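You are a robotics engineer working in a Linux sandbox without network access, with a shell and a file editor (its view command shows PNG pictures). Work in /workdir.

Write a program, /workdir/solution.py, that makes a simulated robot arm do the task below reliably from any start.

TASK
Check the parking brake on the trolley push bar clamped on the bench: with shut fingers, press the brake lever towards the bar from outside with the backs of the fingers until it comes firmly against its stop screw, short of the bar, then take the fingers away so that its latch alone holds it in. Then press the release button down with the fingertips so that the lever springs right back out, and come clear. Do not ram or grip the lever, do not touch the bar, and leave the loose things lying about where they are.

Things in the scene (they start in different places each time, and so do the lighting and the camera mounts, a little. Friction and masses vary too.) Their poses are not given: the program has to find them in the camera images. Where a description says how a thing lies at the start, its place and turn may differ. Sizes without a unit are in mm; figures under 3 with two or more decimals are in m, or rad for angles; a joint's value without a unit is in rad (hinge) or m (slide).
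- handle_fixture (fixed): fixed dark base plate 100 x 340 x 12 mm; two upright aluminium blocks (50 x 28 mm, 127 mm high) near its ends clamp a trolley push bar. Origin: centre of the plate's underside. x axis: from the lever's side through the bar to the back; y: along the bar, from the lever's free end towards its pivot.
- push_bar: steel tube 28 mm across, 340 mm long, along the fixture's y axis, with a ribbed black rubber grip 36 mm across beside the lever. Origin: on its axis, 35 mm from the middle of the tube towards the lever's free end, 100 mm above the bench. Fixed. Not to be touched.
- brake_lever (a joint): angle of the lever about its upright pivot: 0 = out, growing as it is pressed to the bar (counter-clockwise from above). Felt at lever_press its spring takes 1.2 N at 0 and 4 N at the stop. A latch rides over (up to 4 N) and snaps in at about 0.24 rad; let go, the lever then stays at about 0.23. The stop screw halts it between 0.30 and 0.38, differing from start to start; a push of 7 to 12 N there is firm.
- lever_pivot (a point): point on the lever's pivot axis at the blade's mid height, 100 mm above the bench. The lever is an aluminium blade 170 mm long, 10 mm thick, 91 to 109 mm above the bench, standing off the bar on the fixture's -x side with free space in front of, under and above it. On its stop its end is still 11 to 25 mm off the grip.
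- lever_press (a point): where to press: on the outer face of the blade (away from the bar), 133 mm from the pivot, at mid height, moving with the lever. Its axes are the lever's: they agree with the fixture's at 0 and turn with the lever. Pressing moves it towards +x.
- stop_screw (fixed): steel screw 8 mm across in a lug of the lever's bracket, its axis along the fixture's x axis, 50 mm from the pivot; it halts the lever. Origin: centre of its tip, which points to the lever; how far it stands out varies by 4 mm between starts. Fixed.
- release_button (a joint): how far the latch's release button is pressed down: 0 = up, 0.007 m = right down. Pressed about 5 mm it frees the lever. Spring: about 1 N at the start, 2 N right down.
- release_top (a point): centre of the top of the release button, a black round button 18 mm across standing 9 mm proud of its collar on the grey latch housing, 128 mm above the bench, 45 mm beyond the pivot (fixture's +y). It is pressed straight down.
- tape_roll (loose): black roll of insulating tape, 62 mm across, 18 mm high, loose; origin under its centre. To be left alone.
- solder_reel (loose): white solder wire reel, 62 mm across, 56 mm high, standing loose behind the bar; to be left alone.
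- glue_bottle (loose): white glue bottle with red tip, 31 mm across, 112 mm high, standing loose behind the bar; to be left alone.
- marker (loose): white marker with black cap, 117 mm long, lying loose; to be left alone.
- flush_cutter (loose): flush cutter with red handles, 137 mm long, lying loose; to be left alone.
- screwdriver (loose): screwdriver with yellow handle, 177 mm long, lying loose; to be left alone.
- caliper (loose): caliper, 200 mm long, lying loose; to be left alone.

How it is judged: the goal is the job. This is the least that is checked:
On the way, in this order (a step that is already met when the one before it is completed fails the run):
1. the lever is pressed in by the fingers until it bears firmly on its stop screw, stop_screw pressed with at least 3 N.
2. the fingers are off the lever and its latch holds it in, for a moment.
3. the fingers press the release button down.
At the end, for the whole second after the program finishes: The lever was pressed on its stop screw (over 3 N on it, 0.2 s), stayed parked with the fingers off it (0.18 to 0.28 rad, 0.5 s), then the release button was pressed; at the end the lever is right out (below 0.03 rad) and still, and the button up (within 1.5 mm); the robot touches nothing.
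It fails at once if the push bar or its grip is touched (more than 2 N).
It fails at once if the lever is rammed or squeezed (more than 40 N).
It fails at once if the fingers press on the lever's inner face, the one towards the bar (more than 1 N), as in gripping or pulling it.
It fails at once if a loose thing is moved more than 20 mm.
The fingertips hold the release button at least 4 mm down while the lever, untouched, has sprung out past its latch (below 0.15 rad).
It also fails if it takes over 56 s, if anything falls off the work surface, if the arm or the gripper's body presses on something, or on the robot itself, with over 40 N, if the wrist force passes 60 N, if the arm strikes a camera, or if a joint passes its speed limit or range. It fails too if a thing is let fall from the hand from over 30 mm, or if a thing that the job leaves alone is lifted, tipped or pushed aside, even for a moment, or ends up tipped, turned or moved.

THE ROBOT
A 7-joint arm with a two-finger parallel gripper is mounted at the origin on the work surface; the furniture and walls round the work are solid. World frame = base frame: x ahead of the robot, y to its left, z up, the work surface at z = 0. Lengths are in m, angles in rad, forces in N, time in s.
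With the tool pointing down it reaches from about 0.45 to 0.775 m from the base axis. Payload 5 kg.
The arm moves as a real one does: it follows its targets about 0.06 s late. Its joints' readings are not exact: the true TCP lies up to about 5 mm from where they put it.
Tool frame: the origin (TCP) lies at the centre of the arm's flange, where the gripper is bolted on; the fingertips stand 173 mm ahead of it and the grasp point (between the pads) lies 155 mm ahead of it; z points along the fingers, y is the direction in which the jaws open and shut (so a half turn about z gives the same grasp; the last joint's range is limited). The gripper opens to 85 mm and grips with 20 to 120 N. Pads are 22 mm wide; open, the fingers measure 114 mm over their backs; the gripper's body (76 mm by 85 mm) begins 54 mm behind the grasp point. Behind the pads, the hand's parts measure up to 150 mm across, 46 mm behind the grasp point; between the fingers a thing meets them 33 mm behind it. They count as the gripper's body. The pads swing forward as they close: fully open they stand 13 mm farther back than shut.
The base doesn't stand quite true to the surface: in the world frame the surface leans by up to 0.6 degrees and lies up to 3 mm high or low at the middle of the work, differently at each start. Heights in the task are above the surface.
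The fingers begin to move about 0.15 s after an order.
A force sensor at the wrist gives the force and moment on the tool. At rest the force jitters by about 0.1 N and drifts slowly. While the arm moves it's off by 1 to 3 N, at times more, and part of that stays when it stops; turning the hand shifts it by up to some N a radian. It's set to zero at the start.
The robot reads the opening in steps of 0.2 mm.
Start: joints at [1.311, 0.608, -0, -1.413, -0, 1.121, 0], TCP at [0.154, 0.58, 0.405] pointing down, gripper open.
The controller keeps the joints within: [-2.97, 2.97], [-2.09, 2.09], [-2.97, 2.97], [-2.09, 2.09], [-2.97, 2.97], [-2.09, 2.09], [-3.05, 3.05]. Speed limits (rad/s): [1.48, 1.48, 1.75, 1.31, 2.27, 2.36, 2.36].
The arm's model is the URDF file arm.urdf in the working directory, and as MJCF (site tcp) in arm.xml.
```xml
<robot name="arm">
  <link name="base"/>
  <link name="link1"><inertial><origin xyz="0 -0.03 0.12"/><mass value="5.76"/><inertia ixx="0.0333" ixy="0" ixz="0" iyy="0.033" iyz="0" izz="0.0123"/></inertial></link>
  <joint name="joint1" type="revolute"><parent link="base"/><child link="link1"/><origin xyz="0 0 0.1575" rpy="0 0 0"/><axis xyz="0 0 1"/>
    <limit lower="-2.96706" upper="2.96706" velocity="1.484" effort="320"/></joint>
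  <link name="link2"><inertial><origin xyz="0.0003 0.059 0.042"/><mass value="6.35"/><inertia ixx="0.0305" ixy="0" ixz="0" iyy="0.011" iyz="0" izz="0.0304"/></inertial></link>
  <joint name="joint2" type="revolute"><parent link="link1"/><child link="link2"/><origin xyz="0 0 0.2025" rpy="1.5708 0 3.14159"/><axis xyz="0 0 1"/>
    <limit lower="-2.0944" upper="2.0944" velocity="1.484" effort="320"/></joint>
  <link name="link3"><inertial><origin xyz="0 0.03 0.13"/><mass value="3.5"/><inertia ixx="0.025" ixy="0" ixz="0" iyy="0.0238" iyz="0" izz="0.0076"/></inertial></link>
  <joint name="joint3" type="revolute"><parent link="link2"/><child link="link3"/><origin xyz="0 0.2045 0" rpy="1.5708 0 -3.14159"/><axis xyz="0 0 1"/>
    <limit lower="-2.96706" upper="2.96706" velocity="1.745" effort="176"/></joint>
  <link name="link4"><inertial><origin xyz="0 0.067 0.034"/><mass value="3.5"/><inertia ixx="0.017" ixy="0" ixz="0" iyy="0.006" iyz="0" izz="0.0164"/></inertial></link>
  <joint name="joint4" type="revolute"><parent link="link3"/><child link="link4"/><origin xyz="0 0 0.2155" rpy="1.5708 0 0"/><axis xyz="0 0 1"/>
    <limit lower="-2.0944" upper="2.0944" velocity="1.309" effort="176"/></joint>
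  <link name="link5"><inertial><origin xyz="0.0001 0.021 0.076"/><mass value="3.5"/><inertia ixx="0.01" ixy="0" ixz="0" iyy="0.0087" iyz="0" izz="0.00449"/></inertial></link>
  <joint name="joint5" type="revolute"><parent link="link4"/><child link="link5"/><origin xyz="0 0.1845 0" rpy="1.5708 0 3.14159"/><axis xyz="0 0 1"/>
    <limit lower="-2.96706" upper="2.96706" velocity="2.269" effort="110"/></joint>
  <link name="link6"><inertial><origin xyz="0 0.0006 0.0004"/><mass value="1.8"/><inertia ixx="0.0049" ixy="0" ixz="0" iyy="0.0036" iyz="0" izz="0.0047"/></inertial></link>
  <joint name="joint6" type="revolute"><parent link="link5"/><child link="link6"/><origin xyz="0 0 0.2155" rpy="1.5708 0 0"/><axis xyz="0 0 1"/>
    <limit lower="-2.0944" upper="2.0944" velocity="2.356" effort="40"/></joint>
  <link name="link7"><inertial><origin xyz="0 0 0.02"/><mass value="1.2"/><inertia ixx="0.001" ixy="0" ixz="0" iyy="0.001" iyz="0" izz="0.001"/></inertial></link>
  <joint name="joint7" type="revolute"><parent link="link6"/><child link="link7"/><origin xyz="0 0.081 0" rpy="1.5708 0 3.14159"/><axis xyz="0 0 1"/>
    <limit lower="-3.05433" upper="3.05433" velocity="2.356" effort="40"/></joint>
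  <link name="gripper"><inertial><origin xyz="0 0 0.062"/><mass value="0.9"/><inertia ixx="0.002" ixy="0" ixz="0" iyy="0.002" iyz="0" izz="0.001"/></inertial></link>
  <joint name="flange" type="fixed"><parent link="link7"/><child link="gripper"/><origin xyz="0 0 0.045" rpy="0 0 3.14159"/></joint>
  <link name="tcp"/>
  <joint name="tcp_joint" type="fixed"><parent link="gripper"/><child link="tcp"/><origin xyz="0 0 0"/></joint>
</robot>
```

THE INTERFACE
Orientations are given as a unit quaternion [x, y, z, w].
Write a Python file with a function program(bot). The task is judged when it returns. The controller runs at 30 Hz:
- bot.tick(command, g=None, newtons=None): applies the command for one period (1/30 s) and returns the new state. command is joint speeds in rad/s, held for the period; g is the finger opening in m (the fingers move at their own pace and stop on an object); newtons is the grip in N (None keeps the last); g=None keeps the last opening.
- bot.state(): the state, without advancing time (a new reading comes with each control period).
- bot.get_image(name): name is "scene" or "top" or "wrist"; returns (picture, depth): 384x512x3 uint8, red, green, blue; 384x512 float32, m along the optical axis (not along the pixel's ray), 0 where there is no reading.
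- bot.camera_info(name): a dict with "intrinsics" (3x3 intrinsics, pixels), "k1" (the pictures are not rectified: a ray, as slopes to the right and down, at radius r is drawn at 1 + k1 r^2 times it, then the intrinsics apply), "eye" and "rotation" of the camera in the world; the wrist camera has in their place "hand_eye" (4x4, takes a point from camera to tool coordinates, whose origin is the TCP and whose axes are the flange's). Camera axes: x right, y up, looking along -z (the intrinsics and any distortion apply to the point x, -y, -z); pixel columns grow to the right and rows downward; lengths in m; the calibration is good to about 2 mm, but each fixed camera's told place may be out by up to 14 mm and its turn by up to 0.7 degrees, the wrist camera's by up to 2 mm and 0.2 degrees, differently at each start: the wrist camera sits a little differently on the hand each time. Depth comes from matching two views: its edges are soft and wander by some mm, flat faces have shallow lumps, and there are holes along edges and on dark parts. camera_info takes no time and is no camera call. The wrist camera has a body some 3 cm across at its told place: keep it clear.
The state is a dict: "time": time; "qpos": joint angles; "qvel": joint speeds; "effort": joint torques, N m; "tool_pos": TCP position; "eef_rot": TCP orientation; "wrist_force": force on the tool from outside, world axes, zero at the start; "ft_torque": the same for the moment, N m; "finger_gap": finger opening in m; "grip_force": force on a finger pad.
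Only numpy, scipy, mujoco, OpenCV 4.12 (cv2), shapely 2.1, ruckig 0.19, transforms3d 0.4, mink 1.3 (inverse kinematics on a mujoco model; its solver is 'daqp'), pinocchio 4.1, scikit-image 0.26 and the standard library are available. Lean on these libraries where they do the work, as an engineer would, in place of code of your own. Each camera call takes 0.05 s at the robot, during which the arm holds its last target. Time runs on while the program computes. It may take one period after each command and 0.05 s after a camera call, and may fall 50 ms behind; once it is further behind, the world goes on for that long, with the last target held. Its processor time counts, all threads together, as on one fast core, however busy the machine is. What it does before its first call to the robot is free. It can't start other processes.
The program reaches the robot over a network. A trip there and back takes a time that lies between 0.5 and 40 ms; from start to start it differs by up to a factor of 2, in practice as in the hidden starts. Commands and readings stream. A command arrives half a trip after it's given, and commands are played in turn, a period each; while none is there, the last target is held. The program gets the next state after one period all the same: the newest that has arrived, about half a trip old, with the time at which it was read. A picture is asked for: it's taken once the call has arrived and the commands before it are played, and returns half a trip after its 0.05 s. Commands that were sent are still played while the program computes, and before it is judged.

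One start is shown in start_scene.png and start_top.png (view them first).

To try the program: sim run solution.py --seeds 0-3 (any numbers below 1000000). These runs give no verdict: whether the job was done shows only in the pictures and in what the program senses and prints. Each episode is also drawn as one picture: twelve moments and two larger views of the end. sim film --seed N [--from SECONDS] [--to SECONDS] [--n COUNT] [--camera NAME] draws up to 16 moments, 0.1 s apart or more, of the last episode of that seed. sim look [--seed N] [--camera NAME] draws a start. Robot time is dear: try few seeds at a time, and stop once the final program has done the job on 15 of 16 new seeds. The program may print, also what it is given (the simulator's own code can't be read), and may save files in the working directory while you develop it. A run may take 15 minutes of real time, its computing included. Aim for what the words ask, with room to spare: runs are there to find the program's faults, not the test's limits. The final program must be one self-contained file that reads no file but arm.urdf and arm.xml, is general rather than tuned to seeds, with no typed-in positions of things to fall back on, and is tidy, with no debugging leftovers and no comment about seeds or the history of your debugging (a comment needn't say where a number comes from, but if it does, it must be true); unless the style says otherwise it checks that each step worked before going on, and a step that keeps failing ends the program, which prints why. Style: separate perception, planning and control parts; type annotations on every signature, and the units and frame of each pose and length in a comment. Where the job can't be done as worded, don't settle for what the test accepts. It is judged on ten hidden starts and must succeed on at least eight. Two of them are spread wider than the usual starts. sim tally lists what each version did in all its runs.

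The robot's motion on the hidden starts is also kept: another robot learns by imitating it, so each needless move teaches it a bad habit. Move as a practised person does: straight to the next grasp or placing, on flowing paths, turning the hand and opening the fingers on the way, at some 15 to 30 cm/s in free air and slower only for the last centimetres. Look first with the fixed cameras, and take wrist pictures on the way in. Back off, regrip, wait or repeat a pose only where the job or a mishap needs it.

View /workdir/start_scene.png

View /workdir/start_top.png

```bash
cd /workdir; ls -la; cat arm.xml; sim --help; nproc; python --version
```

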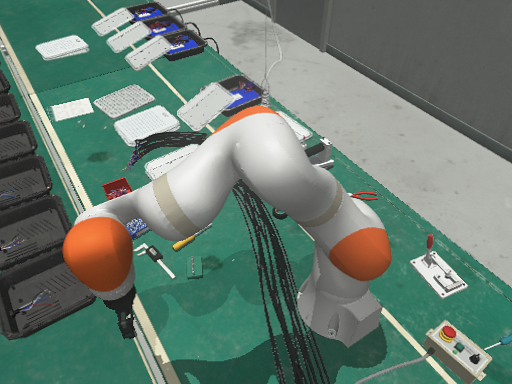

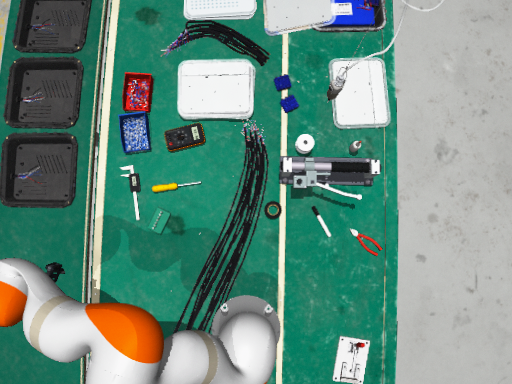

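```text
total 632
drwxr-xr-x  3 agent agent   4096 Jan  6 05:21 .
drwxr-xr-x 23 root  root    4096 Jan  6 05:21 ..
-rw-r--r--  1 agent agent   3288 Jan  1  1970 arm.urdf
-rw-r--r--  1 agent agent   2242 Jan  1  1970 arm.xml
drwxr-xr-x  2 agent agent   4096 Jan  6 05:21 pics
-rw-r--r--  1 agent agent 310406 Jan  1  1970 start_scene.png
-rw-r--r--  1 agent agent 313208 Jan  1  1970 start_top.png
<mujoco model="arm">
  <compiler angle="radian" eulerseq="XYZ"/>
  <worldbody>
    <body name="link1" pos="0 0 0.1575" euler="0 0 0">
      <joint name="joint1" axis="0 0 1" range="-2.96706 2.96706" armature="6.59"/>
      <inertial pos="0 -0.03 0.12" mass="5.76" fullinertia="0.0333 0.033 0.0123 0 0 0"/>
      <body name="link2" pos="0 0 0.2025" euler="1.5708 0 3.14159">
        <joint name="joint2" axis="0 0 1" range="-2.0944 2.0944" armature="6.58"/>
        <inertial pos="0.0003 0.059 0.042" mass="6.35" fullinertia="0.0305 0.011 0.0304 0 0 0"/>
        <body name="link3" pos="0 0.2045 0" euler="1.5708 0 -3.14159">
          <joint name="joint3" axis="0 0 1" range="-2.96706 2.96706" armature="3.12"/>
          <inertial pos="0 0.03 0.13" mass="3.5" fullinertia="0.025 0.0238 0.0076 0 0 0"/>
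          <body name="link4" pos="0 0 0.2155" euler="1.5708 0 0">
            <joint name="joint4" axis="0 0 1" range="-2.0944 2.0944" armature="3.12"/>
            <inertial pos="0 0.067 0.034" mass="3.5" fullinertia="0.017 0.006 0.0164 0 0 0"/>
            <body name="link5" pos="0 0.1845 0" euler="1.5708 0 3.14159">
              <joint name="joint5" axis="0 0 1" range="-2.96706 2.96706" armature="1.76"/>
              <inertial pos="0.0001 0.021 0.076" mass="3.5" fullinertia="0.01 0.0087 0.00449 0 0 0"/>
              <body name="link6" pos="0 0 0.2155" euler="1.5708 0 0">
                <joint name="joint6" axis="0 0 1" range="-2.0944 2.0944" armature="0.512"/>
                <inertial pos="0 0.0006 0.0004" mass="1.8" fullinertia="0.0049 0.0036 0.0047 0 0 0"/>
                <body name="link7" pos="0 0.081 0" euler="1.5708 0 3.14159">
                  <joint name="joint7" axis="0 0 1" range="-3.05433 3.05433" armature="0.504"/>
                  <inertial pos="0 0 0.02" mass="1.2" fullinertia="0.001 0.001 0.001 0 0 0"/>
                  <body name="gripper" pos="0 0 0.045" euler="0 0 3.14159">
                    <inertial pos="0 0 0.062" mass="0.9" diaginertia="0.002 0.002 0.001"/>
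                    <site name="tcp" pos="0 0 0"/>
                  </body>
                </body>
              </body>
            </body>
          </body>
        </body>
      </body>
    </body>
  </worldbody>
</mujoco>usage: sim [-h] {run,look,film,tally} ...

positional arguments:
  {run,look,film,tally}

options:
  -h, --help            show this help message and exit
4
Python 3.13.15
```

```bash
cd /workdir; sim run --help; sim look --help; sim film --help; ls pics; for s in 1 2 3 4 5 6; do sim look --seed $s --camera top; done; ls pics
```

```text
usage: sim run [-h] [--seeds SEEDS] [--film] program

positional arguments:
  program

options:
  -h, --help     show this help message and exit
  --seeds SEEDS
  --film
usage: sim look [-h] [--seed SEED] [--camera CAMERA]

options:
  -h, --help       show this help message and exit
  --seed SEED
  --camera CAMERA
usage: sim film [-h] [--seed SEED] [--from START] [--to STOP] [--n N]
                [--camera CAMERA]

options:
  -h, --help       show this help message and exit
  --seed SEED
  --from START
  --to STOP
  --n N
  --camera CAMERA
picture: /workdir/pics/look_1.png
picture: /workdir/pics/look_2.png
picture: /workdir/pics/look_3.png
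picture: /workdir/pics/look_4.png
picture: /workdir/pics/look_5.png
picture: /workdir/pics/look_6.png
look_1.png
look_2.png
look_3.png
look_4.png
look_5.png
look_6.png
```

```bash
cd /workdir; python -c "
import cv2,numpy as np
im=[cv2.imread(f'pics/look_{i}.png') for i in range(1,7)]
print(im[0].shape)
cv2.imwrite('pics/m.png',np.vstack([np.hstack(im[:3]),np.hstack(im[3:])]))"
```

View /workdir/pics/m.png

```text
(384, 512, 3)
```

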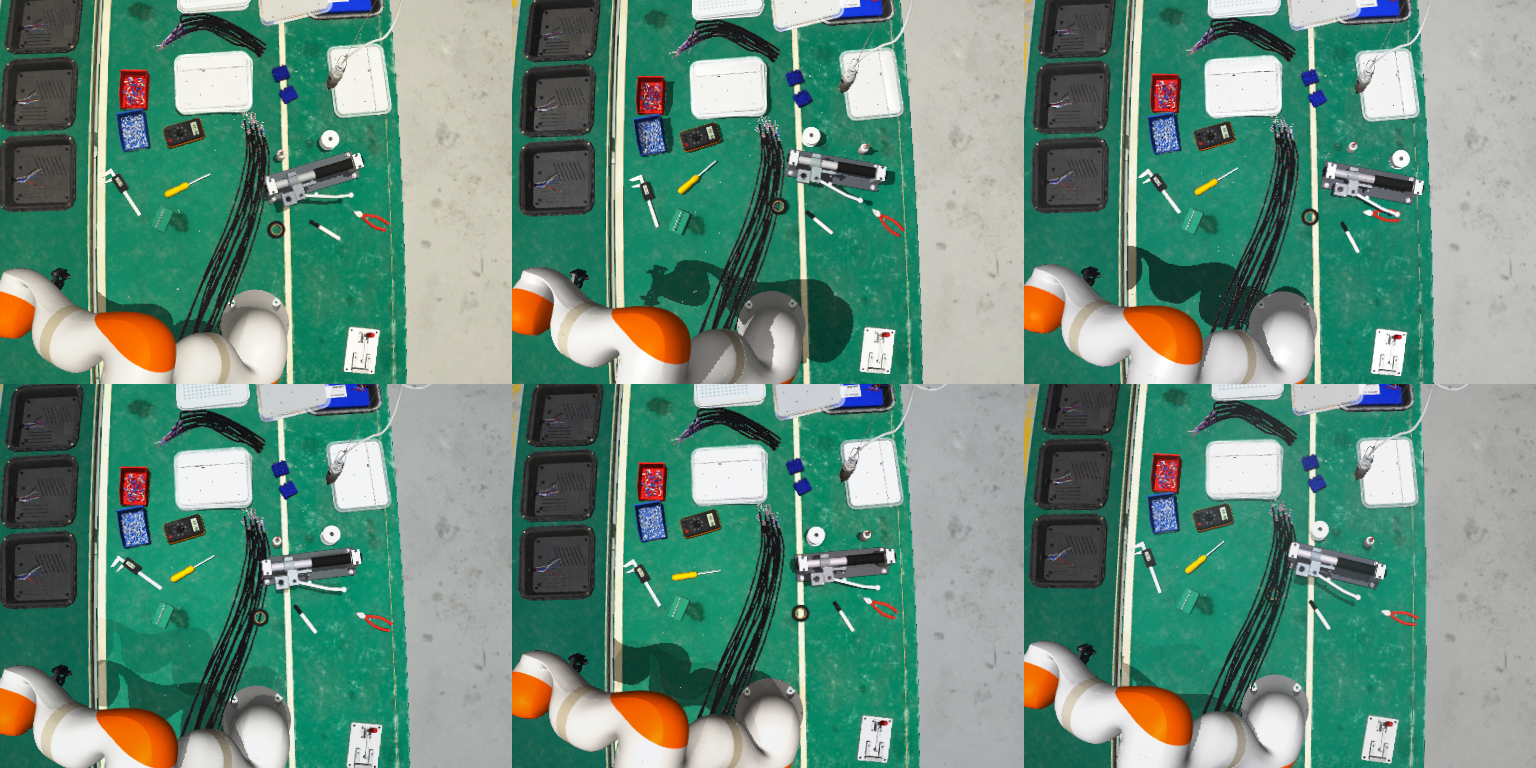

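```bash
cd /workdir; mkdir -p dev data; cat > dev/grab.py <<'E'
import numpy as np, pickle, time
def program(bot):
    out={'state':bot.state()}
    for c in ['top','scene','wrist']:
        out[c]=(bot.get_image(c),bot.camera_info(c))
        print(c,bot.camera_info(c))
    print(bot.state())
    pickle.dump(out,open(f'data/grab_{time.time():.0f}_{np.random.randint(1000)}.pkl','wb'))
E
sim run dev/grab.py --seeds 1-1; ls data
```

```text
seed 1: ran (1.51 s)
  peaks (forces smoothed over 0.04 s; joint_speed as a share of its limit): {'wrist_N': 0.02, 'joint_speed': 0.0}
  printed:
    top {'intrinsics': array([[445.21343983,   0.        , 256.19510753],
           [  0.        , 445.21343983, 190.27375546],
           [  0.        ,   0.        ,   1.        ]]), 'k1': -0.14013156785417888, 'eye': array([0.35037173, 0.00518424, 1.5710467 ]), 'rotation': array([-0.02421619,  0.02425003,  0.713376  , -0.699943  ])}
    scene {'intrinsics': array([[409.37967791,   0.        , 253.81923149],
           [  0.        , 409.37967791, 191.49940166],
           [  0.        ,   0.        ,   1.        ]]), 'k1': 0.04265231296037743, 'eye': array([-0.4008466 ,  0.60588577,  1.19937355]), 'rotation': array([-0.18019217,  0.33099977,  0.81550273, -0.43923256])}
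    wrist {'intrinsics': array([[300.68254313,   0.        , 254.23181839],
           [  0.        , 300.68254313, 185.83602238],
           [  0.        ,   0.        ,   1.        ]]), 'k1': -0.07006495460431461, 'hand_eye': array([[ 3.87645222e-04,  9.60237185e-01,  2.79185241e-01,
             7.09165822e-02],
           [ 9.99999925e-01, -3.73488587e-04, -1.03900777e-04,
             1.10061123e-02],
           [ 4.50311145e-06,  2.79185261e-01, -9.60237257e-01,
             3.02173324e-02],
           [ 0.00000000e+00,  0.00000000e+00,  0.00000000e+00,
             1.00000000e+00]])}
    {'time': 0.2, 'qpos': array([ 1.31099448e+00,  6.07797516e-01, -6.72113638e-06, -1.41319341e+00,
            6.58235960e-06,  1.12060007e+00,  8.90044225e-06]), 'qvel': array([ 0.00166996,  0.00118646,  0.00015485,  0.00044713, -0.00018342,
           -0.00029071, -0.00069789]), 'effort': array([-4.69180670e-01, -5.81938432e+01, -7.68178788e-01,  2.39185921e+01,
           -6.63891216e-01,  1.59008671e-03,  1.14171722e-03]), 'tool_pos': array([0.15413336, 0.57985496, 0.40472496]), 'eef_rot': array([ 7.92750198e-01,  6.09546654e-01,  1.72302606e-08, -1.33040127e-06]), 'wrist_force': array([-0.03496223, -0.02827019, -0.06043068]), 'ft_torque': array([-0.01298378, -0.01209104, -0.01744752]), 'grip_force': 0.0, 'finger_gap': 0.08534}
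1 run
grab_1799212946_963.pkl
```

```bash
cd /workdir; cat > dev/common.py <<'E'
import numpy as np, cv2, pickle, glob
from scipy.spatial.transform import Rotation as Rot
def cloud(depth,info,R,t):
    K=info['intrinsics'];k1=info['k1']
    v,u=np.mgrid[:384,:512]
    xd=(u-K[0,2])/K[0,0]; yd=(v-K[1,2])/K[1,1]
    x,y=xd.copy(),yd.copy()
    for _ in range(10):
        f=1+k1*(x*x+y*y); x=xd/f;y=yd/f
    P=np.stack([x*depth,-y*depth,-depth],-1)
    return P@R.T+t
E
cat > dev/v1.py <<'E'
from common import *
d=pickle.load(open(glob.glob('data/grab*')[0],'rb'))
(im,dep),info=d['top']
P=cloud(dep,info,Rot.from_quat(info['rotation']).as_matrix(),info['eye'])
z=P[...,2].copy(); 
c=cv2.applyColorMap(np.clip((z+0.02)/0.2*255,0,255).astype(np.uint8),cv2.COLORMAP_TURBO); c[dep==0]=0
a=np.hstack([im[...,::-1][30:260,230:420],c[30:260,230:420]])
cv2.imwrite('pics/a.png',cv2.resize(a,None,fx=4,fy=4,interpolation=cv2.INTER_NEAREST))
print(P[175,315],P[80,340],P[70,342],P[50,365])
m=(dep>0)&(z>0.15); m[260:]=0
print(np.round(P[m][::3],3))
cv2.imwrite('pics/b.png',d['wrist'][0][0][...,::-1])
E
python dev/v1.py
```

View /workdir/pics/a.png

View /workdir/pics/b.png

```text
[ 0.49792786 -0.19160666  0.10660388] [0.35037173 0.00518424 1.5710467 ] [ 0.80737803 -0.26707413  0.24977591] [ 9.71267262e-01 -4.08724280e-01 -2.93850921e-04]
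[[ 1.052 -0.391  0.166]
 [ 0.97  -0.349  0.325]
 [ 1.047 -0.399  0.163]
 [ 0.931 -0.417  0.24 ]
 [ 0.906 -0.404  0.288]
 [ 0.94  -0.401  0.178]
 [ 0.887 -0.364  0.295]
 [ 0.865 -0.344  0.332]
 [ 0.856 -0.319  0.331]
 [ 0.842 -0.292  0.302]
 [ 0.831 -0.272  0.308]
 [ 0.833 -0.275  0.294]
 [ 0.825 -0.268  0.299]
 [ 0.852 -0.276  0.199]
 [ 0.833 -0.267  0.241]
 [ 0.833 -0.262  0.233]
 [ 0.856 -0.266  0.16 ]
 [ 0.817 -0.255  0.267]
 [ 0.829 -0.271  0.234]
 [ 0.815 -0.252  0.266]
 [ 0.812 -0.26   0.273]
 [ 0.822 -0.251  0.237]
 [ 0.811 -0.255  0.267]
 [ 0.814 -0.266  0.258]
 [ 0.813 -0.248  0.253]
 [ 0.809 -0.255  0.265]
 [ 0.81  -0.265  0.259]
 [ 0.816 -0.248  0.234]
 [ 0.806 -0.252  0.263]
 [ 0.807 -0.262  0.26 ]
 [ 0.844 -0.297  0.153]
 [ 0.812 -0.248  0.238]
 [ 0.804 -0.253  0.258]
 [ 0.805 -0.263  0.256]
 [ 0.821 -0.282  0.21 ]
 [ 0.813 -0.247  0.224]
 [ 0.803 -0.251  0.252]
 [ 0.804 -0.261  0.25 ]
 [ 0.809 -0.273  0.236]
 [ 0.816 -0.244  0.205]
 [ 0.808 -0.249  0.229]
 [ 0.803 -0.255  0.244]
 [ 0.805 -0.266  0.237]
 [ 0.824 -0.243  0.171]
 [ 0.808 -0.247  0.221]
 [ 0.803 -0.254  0.235]
 [ 0.804 -0.264  0.231]
 [ 0.818 -0.241  0.181]
 [ 0.808 -0.246  0.209]
 [ 0.804 -0.253  0.222]
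 [ 0.802 -0.261  0.228]
 [ 0.817 -0.28   0.184]
 [ 0.808 -0.244  0.201]
 [ 0.804 -0.251  0.214]
 [ 0.803 -0.261  0.215]
 [ 0.806 -0.272  0.205]
 [ 0.809 -0.24   0.186]
 [ 0.804 -0.247  0.203]
 [ 0.802 -0.255  0.209]
 [ 0.8   -0.264  0.214]
 [ 0.813 -0.24   0.166]
 [ 0.803 -0.245  0.194]
 [ 0.8   -0.253  0.205]
 [ 0.8   -0.263  0.203]
 [ 0.814 -0.243  0.153]
 [ 0.801 -0.245  0.192]
 [ 0.798 -0.253  0.202]
 [ 0.798 -0.263  0.2  ]
 [ 0.801 -0.247  0.18 ]
 [ 0.797 -0.255  0.192]
 [ 0.799 -0.265  0.188]
 [ 0.805 -0.248  0.159]
 [ 0.797 -0.253  0.184]
 [ 0.797 -0.263  0.182]
 [ 0.802 -0.251  0.157]
 [ 0.798 -0.259  0.169]
 [ 0.799 -0.255  0.156]]
```

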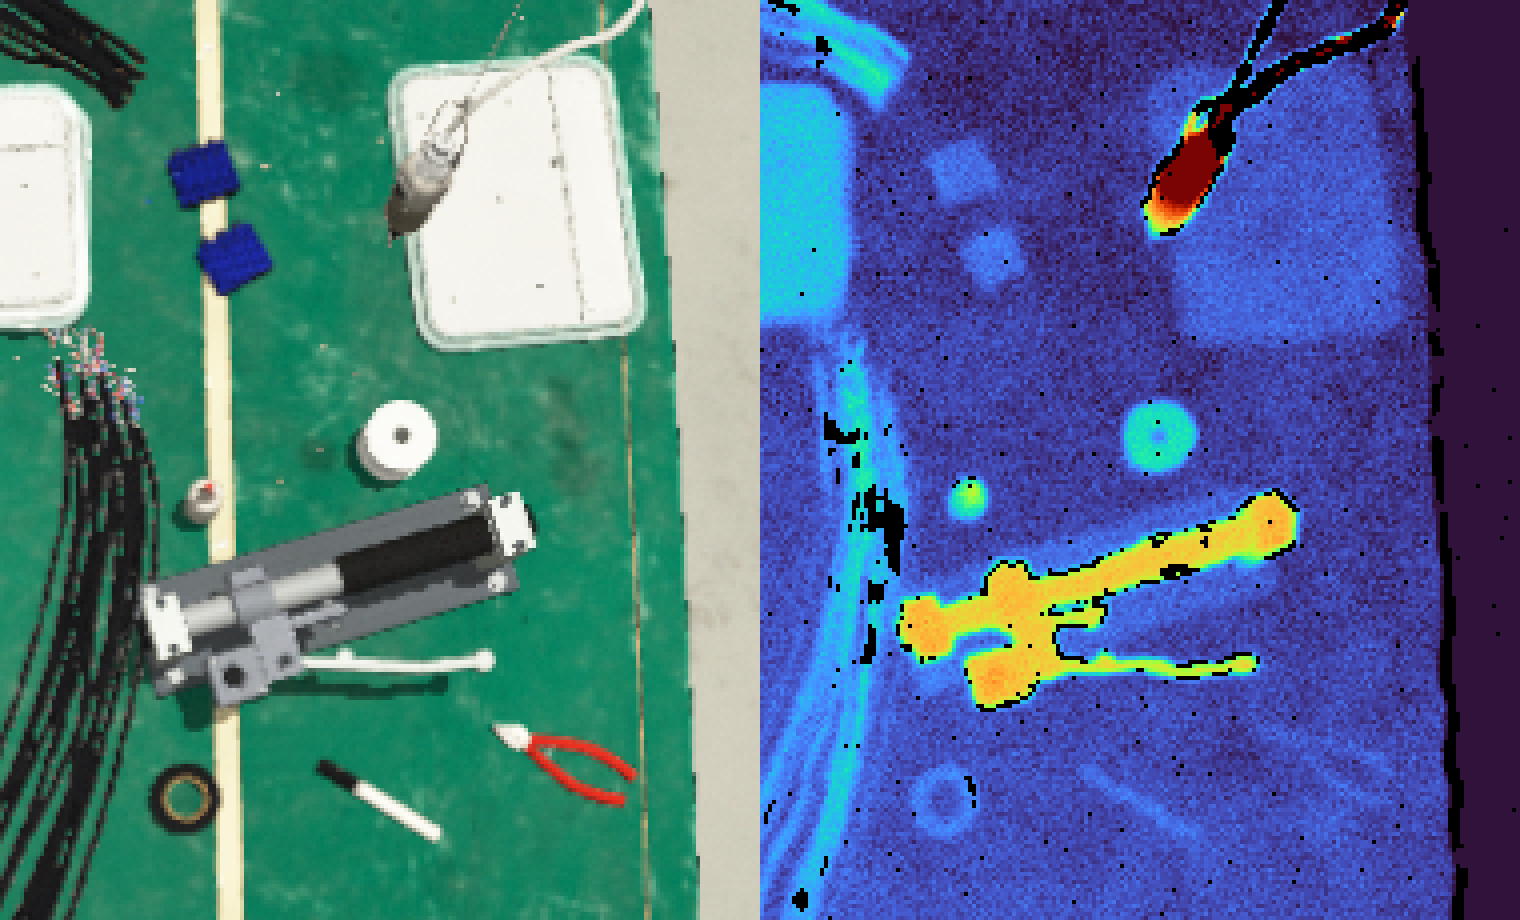

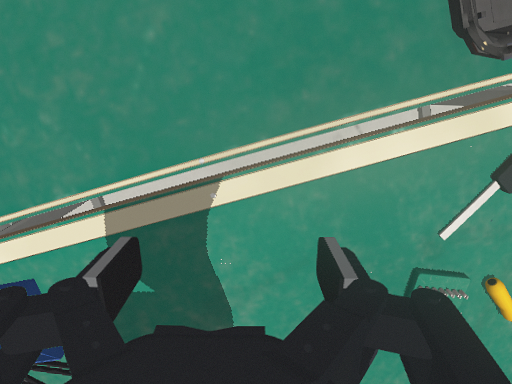

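```bash
cd /workdir; cat > dev/survey.py <<'E'
import numpy as np, pickle, mujoco, mink, cv2
from scipy.spatial.transform import Rotation as Rot
M=mujoco.MjModel.from_xml_path('arm.xml')
def ik(q,p,yaw):
    c=mink.Configuration(M); c.update(q)
    t=mink.FrameTask('tcp','site',1,1); 
    R=Rot.from_euler('z',yaw).as_matrix()@np.diag([1,-1,-1.])
    t.set_target(mink.SE3.from_rotation_and_translation(mink.SO3.from_matrix(R),np.array(p)))
    po=mink.PostureTask(M,cost=np.array([0,0,1,0,1,0,0.])*.1); po.set_target(np.zeros(7))
    for _ in range(60):
        c.integrate_inplace(0.5*mink.solve_ik(c,[t,po],1,'daqp',1e-6),1)
    return c.q.copy()
def program(bot):
    out={'top':(bot.get_image('top'),bot.camera_info('top')),'w':[],'log':[]}
    q=bot.state()['qpos'].copy()
    yaw=-np.pi/2+0.27
    g=np.array([-0.3,0.4,0,-1.9,0,0.8,1.0])
    for p,T in [((0.46,-0.13,0.42),4),((0.49,-0.07,0.35),1.2),((0.49,-0.15,0.34),1.2),((0.50,-0.22,0.34),1.2),((0.53,-0.2,0.47),1.5)]:
        g=ik(g,p,yaw); n=int(T*30); q0=q.copy()
        for i in range(1,n+1):
            s=i/n; s=s**3*(10-15*s+6*s*s); qn=q0+(g-q0)*s
            st=bot.tick((qn-q)*30,g=0.0); q=qn; out['log'].append((q.copy(),st))
        for i in range(8): st=bot.tick(np.zeros(7)); out['log'].append((q.copy(),st))
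        out['w'].append((bot.get_image('wrist'),bot.camera_info('wrist'),st))
        print(np.round(q,3),np.round(st['qpos']-q,4),st['tool_pos'],st['wrist_force'])
    out['scene']=bot.get_image('scene'); out['top2']=bot.get_image('top')
    pickle.dump(out,open('data/survey.pkl','wb'))
E
sim run dev/survey.py --seeds 1-1; python -c "
import pickle,cv2,numpy as np
d=pickle.load(open('data/survey.pkl','rb'))
im=[w[0][0][...,::-1] for w in d['w']]+[d['scene'][0][...,::-1]]
cv2.imwrite('pics/m.png',np.vstack([np.hstack(im[:3]),np.hstack(im[3:])]))"
```

View /workdir/pics/m.png

```text
seed 1: ran (12.29 s)
  peaks (forces smoothed over 0.04 s; joint_speed as a share of its limit): {'wrist_N': 0.84, 'joint_speed': 0.5}
  printed:
    [-0.275  0.335 -0.    -1.791 -0.     1.016  1.025] [ 0. -0.  0. -0.  0.  0.  0.] [ 0.45999945 -0.12999318  0.41999984] [-1.00145817  1.1323313  -0.12036075]
    [-0.142  0.469 -0.    -1.805 -0.     0.868  1.159] [-0. -0. -0. -0.  0.  0.  0.] [ 0.48999396 -0.07000195  0.3500019 ] [-1.00461713  0.93254765  0.11802408]
    [-0.297  0.517 -0.    -1.758 -0.     0.866  1.004] [-0. -0.  0.  0.  0.  0.  0.] [ 0.4900017  -0.14999808  0.34000499] [-0.99318796  0.80250344 -0.03507001]
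    [-0.415  0.58  -0.    -1.651 -0.     0.911  0.886] [-0. -0.  0. -0.  0.  0.  0.] [ 0.49999924 -0.22000009  0.34000273] [-1.09507782  0.98328891  0.07727739]
    [-0.361  0.472 -0.    -1.451 -0.     1.218  0.94 ] [ 0. -0.  0. -0.  0.  0.  0.] [ 0.52999865 -0.19999406  0.47000236] [-6.85235592e-01  1.12964055e+00 -1.87334191e-04]
seed 1 drawn, picture: /workdir/pics/film_2_1.png
1 run
```

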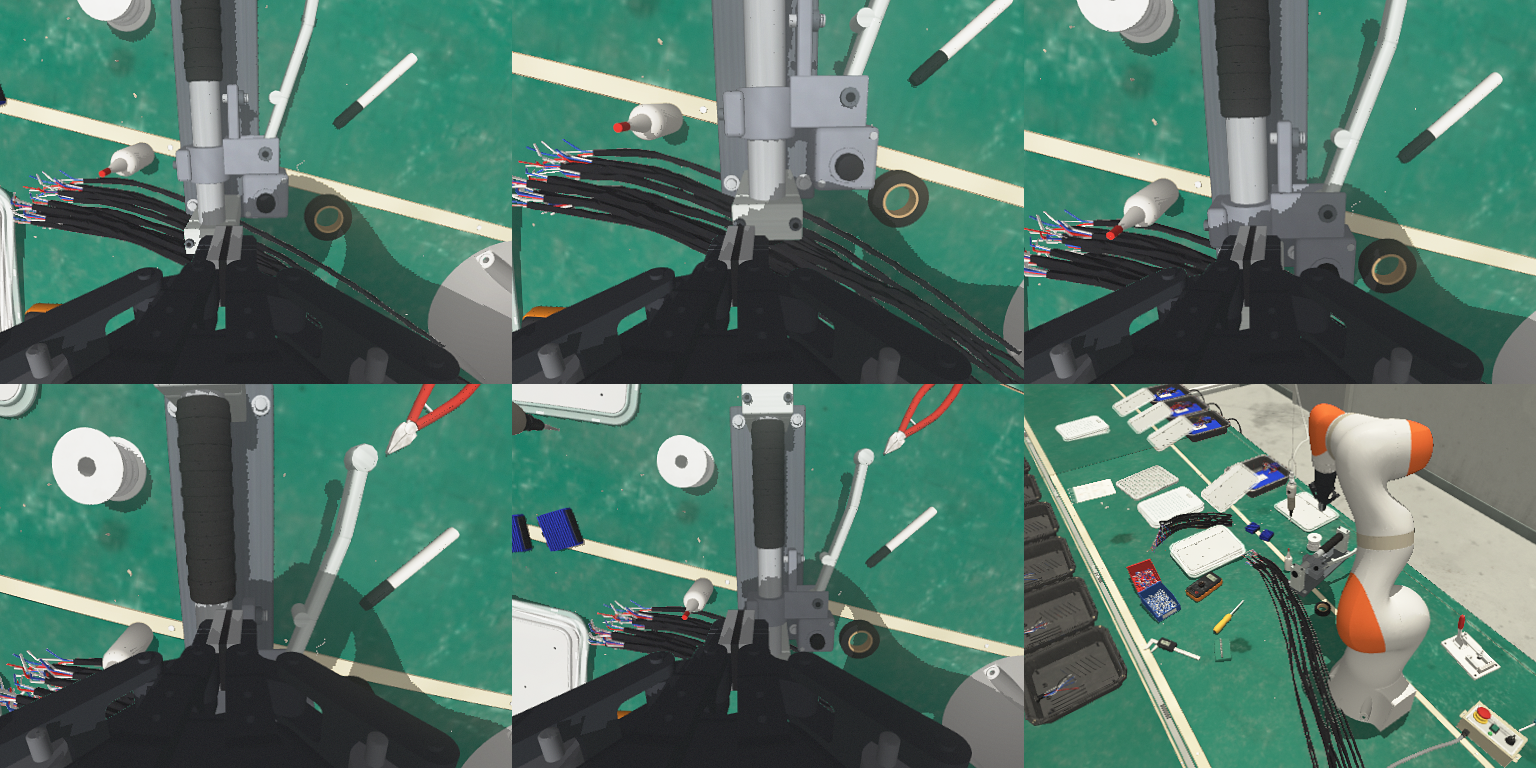

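```bash
cd /workdir; cat > dev/v2.py <<'E'
from common import *
d=pickle.load(open('data/survey.pkl','rb'))
def wpose(info,st):
    T=np.eye(4);T[:3,:3]=Rot.from_quat(st['eef_rot']).as_matrix();T[:3,3]=st['tool_pos']
    T=T@info['hand_eye'];return T[:3,:3],T[:3,3]
yaw=0.27; o=np.array([0.51,-0.19])
c,s=np.cos(yaw),np.sin(yaw)
def proj(Pw,info,R,t):
    p=(Pw-t)@R; x=p[...,0]/-p[...,2]; y=p[...,1]/p[...,2]; f=1+info['k1']*(x*x+y*y);K=info['intrinsics']
    return (K[0,0]*x*f+K[0,2]).astype(np.float32),(K[1,1]*y*f+K[1,2]).astype(np.float32)
res=0.0005
gx,gy=np.meshgrid(np.arange(0.05,-0.13,-res),np.arange(-0.2,0.2,res))
rows=[];rows2=[]
for k in [0,1,3,4]:
    (im,dep),info,st=d['w'][k]; R,t=wpose(info,st)
    P=cloud(dep,info,R,t)
    m=(dep>0)&(P[...,2]<0.01)&(P[...,2]>-0.01); print('bench',np.median(P[m][:,2]))
    Pw=np.stack([o[0]+c*gx-s*gy,o[1]+s*gx+c*gy,0*gx+0.11],-1)
    u,v=proj(Pw,info,R,t)
    a=cv2.remap(im[...,::-1].copy(),u,v,cv2.INTER_CUBIC)
    z=cv2.remap(np.where(dep>0,P[...,2],-1).astype(np.float32),u,v,cv2.INTER_NEAREST)
    b=cv2.applyColorMap(np.clip((z-0.08)/0.06*255,0,255).astype(np.uint8),cv2.COLORMAP_TURBO); b[z<-.5]=255
    rows.append(a);rows2.append(b)
cv2.imwrite('pics/a.png',np.hstack(rows));cv2.imwrite('pics/b.png',np.hstack(rows2))
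E
python dev/v2.py
```

View /workdir/pics/a.png

View /workdir/pics/b.png

```text
bench 0.004752369495324205
bench 0.004158539465976274
bench 0.004434922473411873
bench 0.004641168288097852
```

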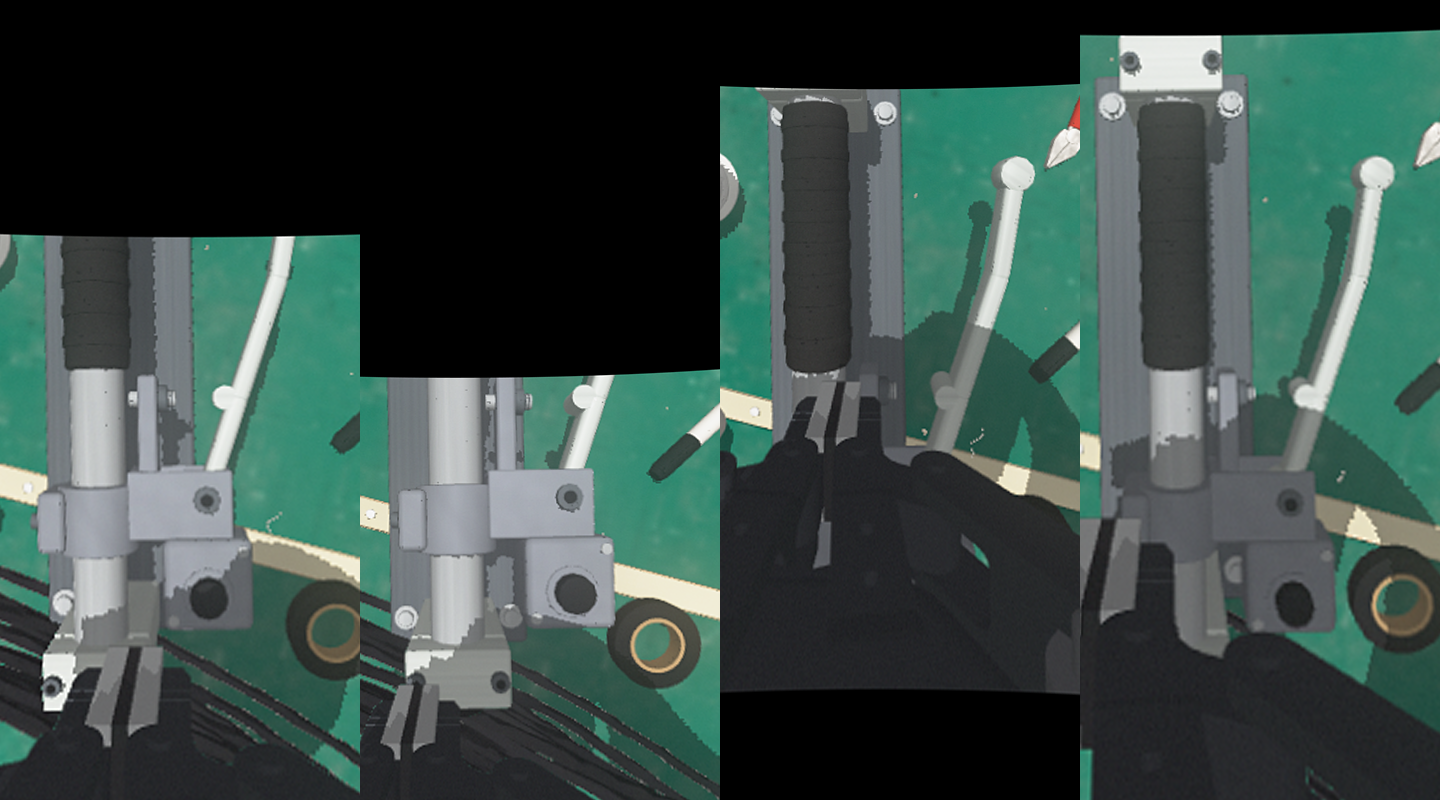

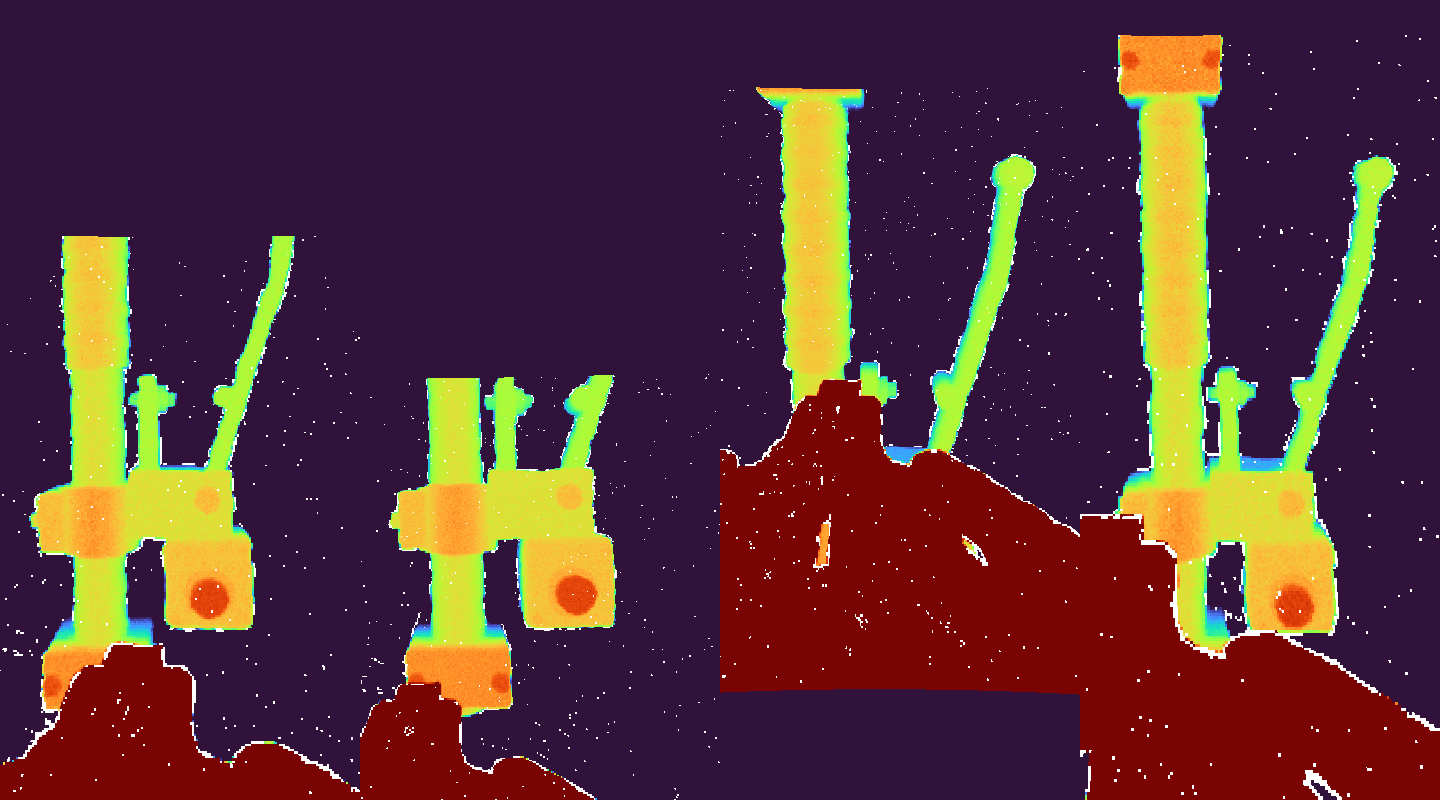

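```bash
cd /workdir; cat > dev/v3.py <<'E'
from common import *
d=pickle.load(open('data/survey.pkl','rb'))
def wpose(info,st):
    T=np.eye(4);T[:3,:3]=Rot.from_quat(st['eef_rot']).as_matrix();T[:3,3]=st['tool_pos']
    T=T@info['hand_eye'];return T[:3,:3],T[:3,3]
yaw=0.27; o=np.array([0.51,-0.19,0.0044])
A=[]
for k in range(5):
    (im,dep),info,st=d['w'][k]; R,t=wpose(info,st)
    P=cloud(dep,info,R,t); gz=np.hypot(*np.gradient(dep))
    m=(dep>0)&(gz<0.002)&(P[...,2]>0.09)&(P[...,2]<0.15)
    A.append(np.c_[(P[m]-o)@Rot.from_euler('z',yaw).as_matrix(),im[m].mean(1),np.full(m.sum(),k)])
A=np.vstack(A)
# bar axis
b=A[(np.abs(A[:,0]-0.002)<0.022)&(((A[:,1]>-0.14)&(A[:,1]<0.035))|((A[:,1]>0.085)&(A[:,1]<0.105)))&(A[:,2]>0.107)&(A[:,0]>-0.014)]
from scipy.optimize import least_squares
f=lambda p:np.hypot(b[:,0]-p[0]-p[1]*b[:,1],b[:,2]-p[2]-p[5]*b[:,1])-np.where(b[:,1]<-0.016,p[3],p[4])
r=least_squares(f,[0,0,.1,.018,.014,0],loss='soft_l1',f_scale=.0005);print(r.x)
A[:,0]-=r.x[0]; A[:,:3]=A[:,:3]@Rot.from_euler('z',-r.x[1]).as_matrix()
for k in (0,1,4):
    B=A[A[:,4]==k]
    bt=B[(np.hypot(B[:,0]+.056,B[:,1]-.097)<.016)&(B[:,2]>.124)]; pv=B[(np.hypot(B[:,0]+.056,B[:,1]-.05)<.011)&(B[:,2]>.117)]
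    print('button',bt.mean(0),np.median(bt[:,2]),'pivot',pv.mean(0),np.median(pv[:,2]))
    if k==1: piv=pv.mean(0)
A[:,1]-=piv[1]
np.save('data/merged.npy',A)
S=4
img=np.full((190*S,390*S,3),255,np.uint8)
col=cv2.applyColorMap(np.clip((A[:,2]-0.095)/0.04*255,0,255).astype(np.uint8)[:,None],cv2.COLORMAP_TURBO)[:,0]
for p,c in zip(A[np.argsort(A[:,2])],col[np.argsort(A[:,2])]): cv2.circle(img,(int((p[1]*1000+260)*S),int((50-p[0]*1000)*S)),1,tuple(map(int,c)),-1)
for y in range(-260,130,10):
    cv2.line(img,((y+260)*S,0),((y+260)*S,2000),(0,0,0) if y%50==0 else (200,200,200),1)
    if y%50==0: cv2.putText(img,str(y),((y+260)*S+2,12),0,.5,(0,0,255))
for x in range(-140,50,10):
    cv2.line(img,(0,(50-x)*S),(2000,(50-x)*S),(0,0,0) if x%50==0 else (200,200,200),1)
    if x%50==0: cv2.putText(img,str(x),(0,(50-x)*S-2),0,.5,(0,0,255))
cv2.imwrite('pics/a.png',img)
L=A[(A[:,0]<-0.05)&(A[:,2]>.105)&(A[:,2]<.112)]
for y in np.arange(-.175,-.01,.005):
    q=L[np.abs(L[:,1]-y)<.0015]
    if len(q): print(round(y*1000),np.round(np.percentile(q[:,0],[2,50,98])*1000,1),np.round(np.median(q[:,2])*1000,1))
E
python dev/v3.py
```

View /workdir/pics/a.png

```text
[ 0.00238352 -0.01104583  0.09732603  0.01716216  0.01396545  0.00015471]
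button [-0.05521923  0.09261753  0.12596404 49.2371476   0.        ] 0.12597725751665415 pivot [-5.56675197e-02  4.98771238e-02  1.17103177e-01  8.98333333e+01
  0.00000000e+00] 0.11710317675105279
button [-5.33681203e-02  9.31986839e-02  1.25697058e-01  6.76708333e+01
  1.00000000e+00] 0.12570721891197595 pivot [-5.16729417e-02  4.85301042e-02  1.17286775e-01  1.03500000e+02
  1.00000000e+00] 0.11728677466479862
button [-0.05455708  0.09142164  0.12647546 36.93447293  4.        ] 0.12652273061496336 pivot [-5.61461738e-02  5.03433019e-02  1.17293766e-01  6.43333333e+01
  4.00000000e+00] 0.1172692008744086
-165 [-107.5 -100.4  -93.9] 107.6
-160 [-108.1 -100.3  -93.5] 107.7
-155 [-106.1 -100.3  -94.7] 107.4
-150 [-102.5  -98.4  -95.1] 106.8
-145 [-102.1  -98.1  -94.2] 106.9
-140 [-100.7  -96.9  -93.9] 106.8
-135 [-99.5 -96.  -92.7] 106.8
-130 [-98.7 -95.3 -91.1] 106.4
-125 [-98.5 -94.3 -90.8] 106.6
-120 [-97.5 -93.4 -90. ] 106.6
-115 [-96.2 -92.7 -89.2] 106.8
-110 [-95.7 -91.7 -87.9] 106.7
-105 [-93.8 -90.3 -85.9] 106.7
-100 [-92.2 -88.1 -84.3] 106.7
-95 [-90.7 -86.6 -82.7] 106.7
-90 [-88.7 -84.7 -81.1] 106.7
-85 [-86.8 -83.1 -79. ] 106.7
-80 [-85.  -81.2 -77.6] 106.7
-75 [-83.2 -79.6 -75.7] 106.8
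-70 [-81.8 -78.  -74.1] 106.8
-65 [-79.9 -75.7 -72.1] 106.7
-60 [-78.5 -74.4 -70.2] 106.6
-55 [-76.5 -71.2 -62. ] 106.6
-50 [-74.3 -66.9 -59.3] 106.9
-45 [-72.9 -67.7 -60.5] 106.9
-40 [-71.5 -67.6 -64.1] 106.8
-35 [-69.6 -65.5 -61.6] 106.6
-30 [-67.7 -64.2 -60. ] 106.6
-25 [-66.1 -62.4 -58.3] 106.7
-20 [-64.7 -60.7 -56.4] 106.7
-15 [-63.4 -59.1 -55.5] 106.9
```

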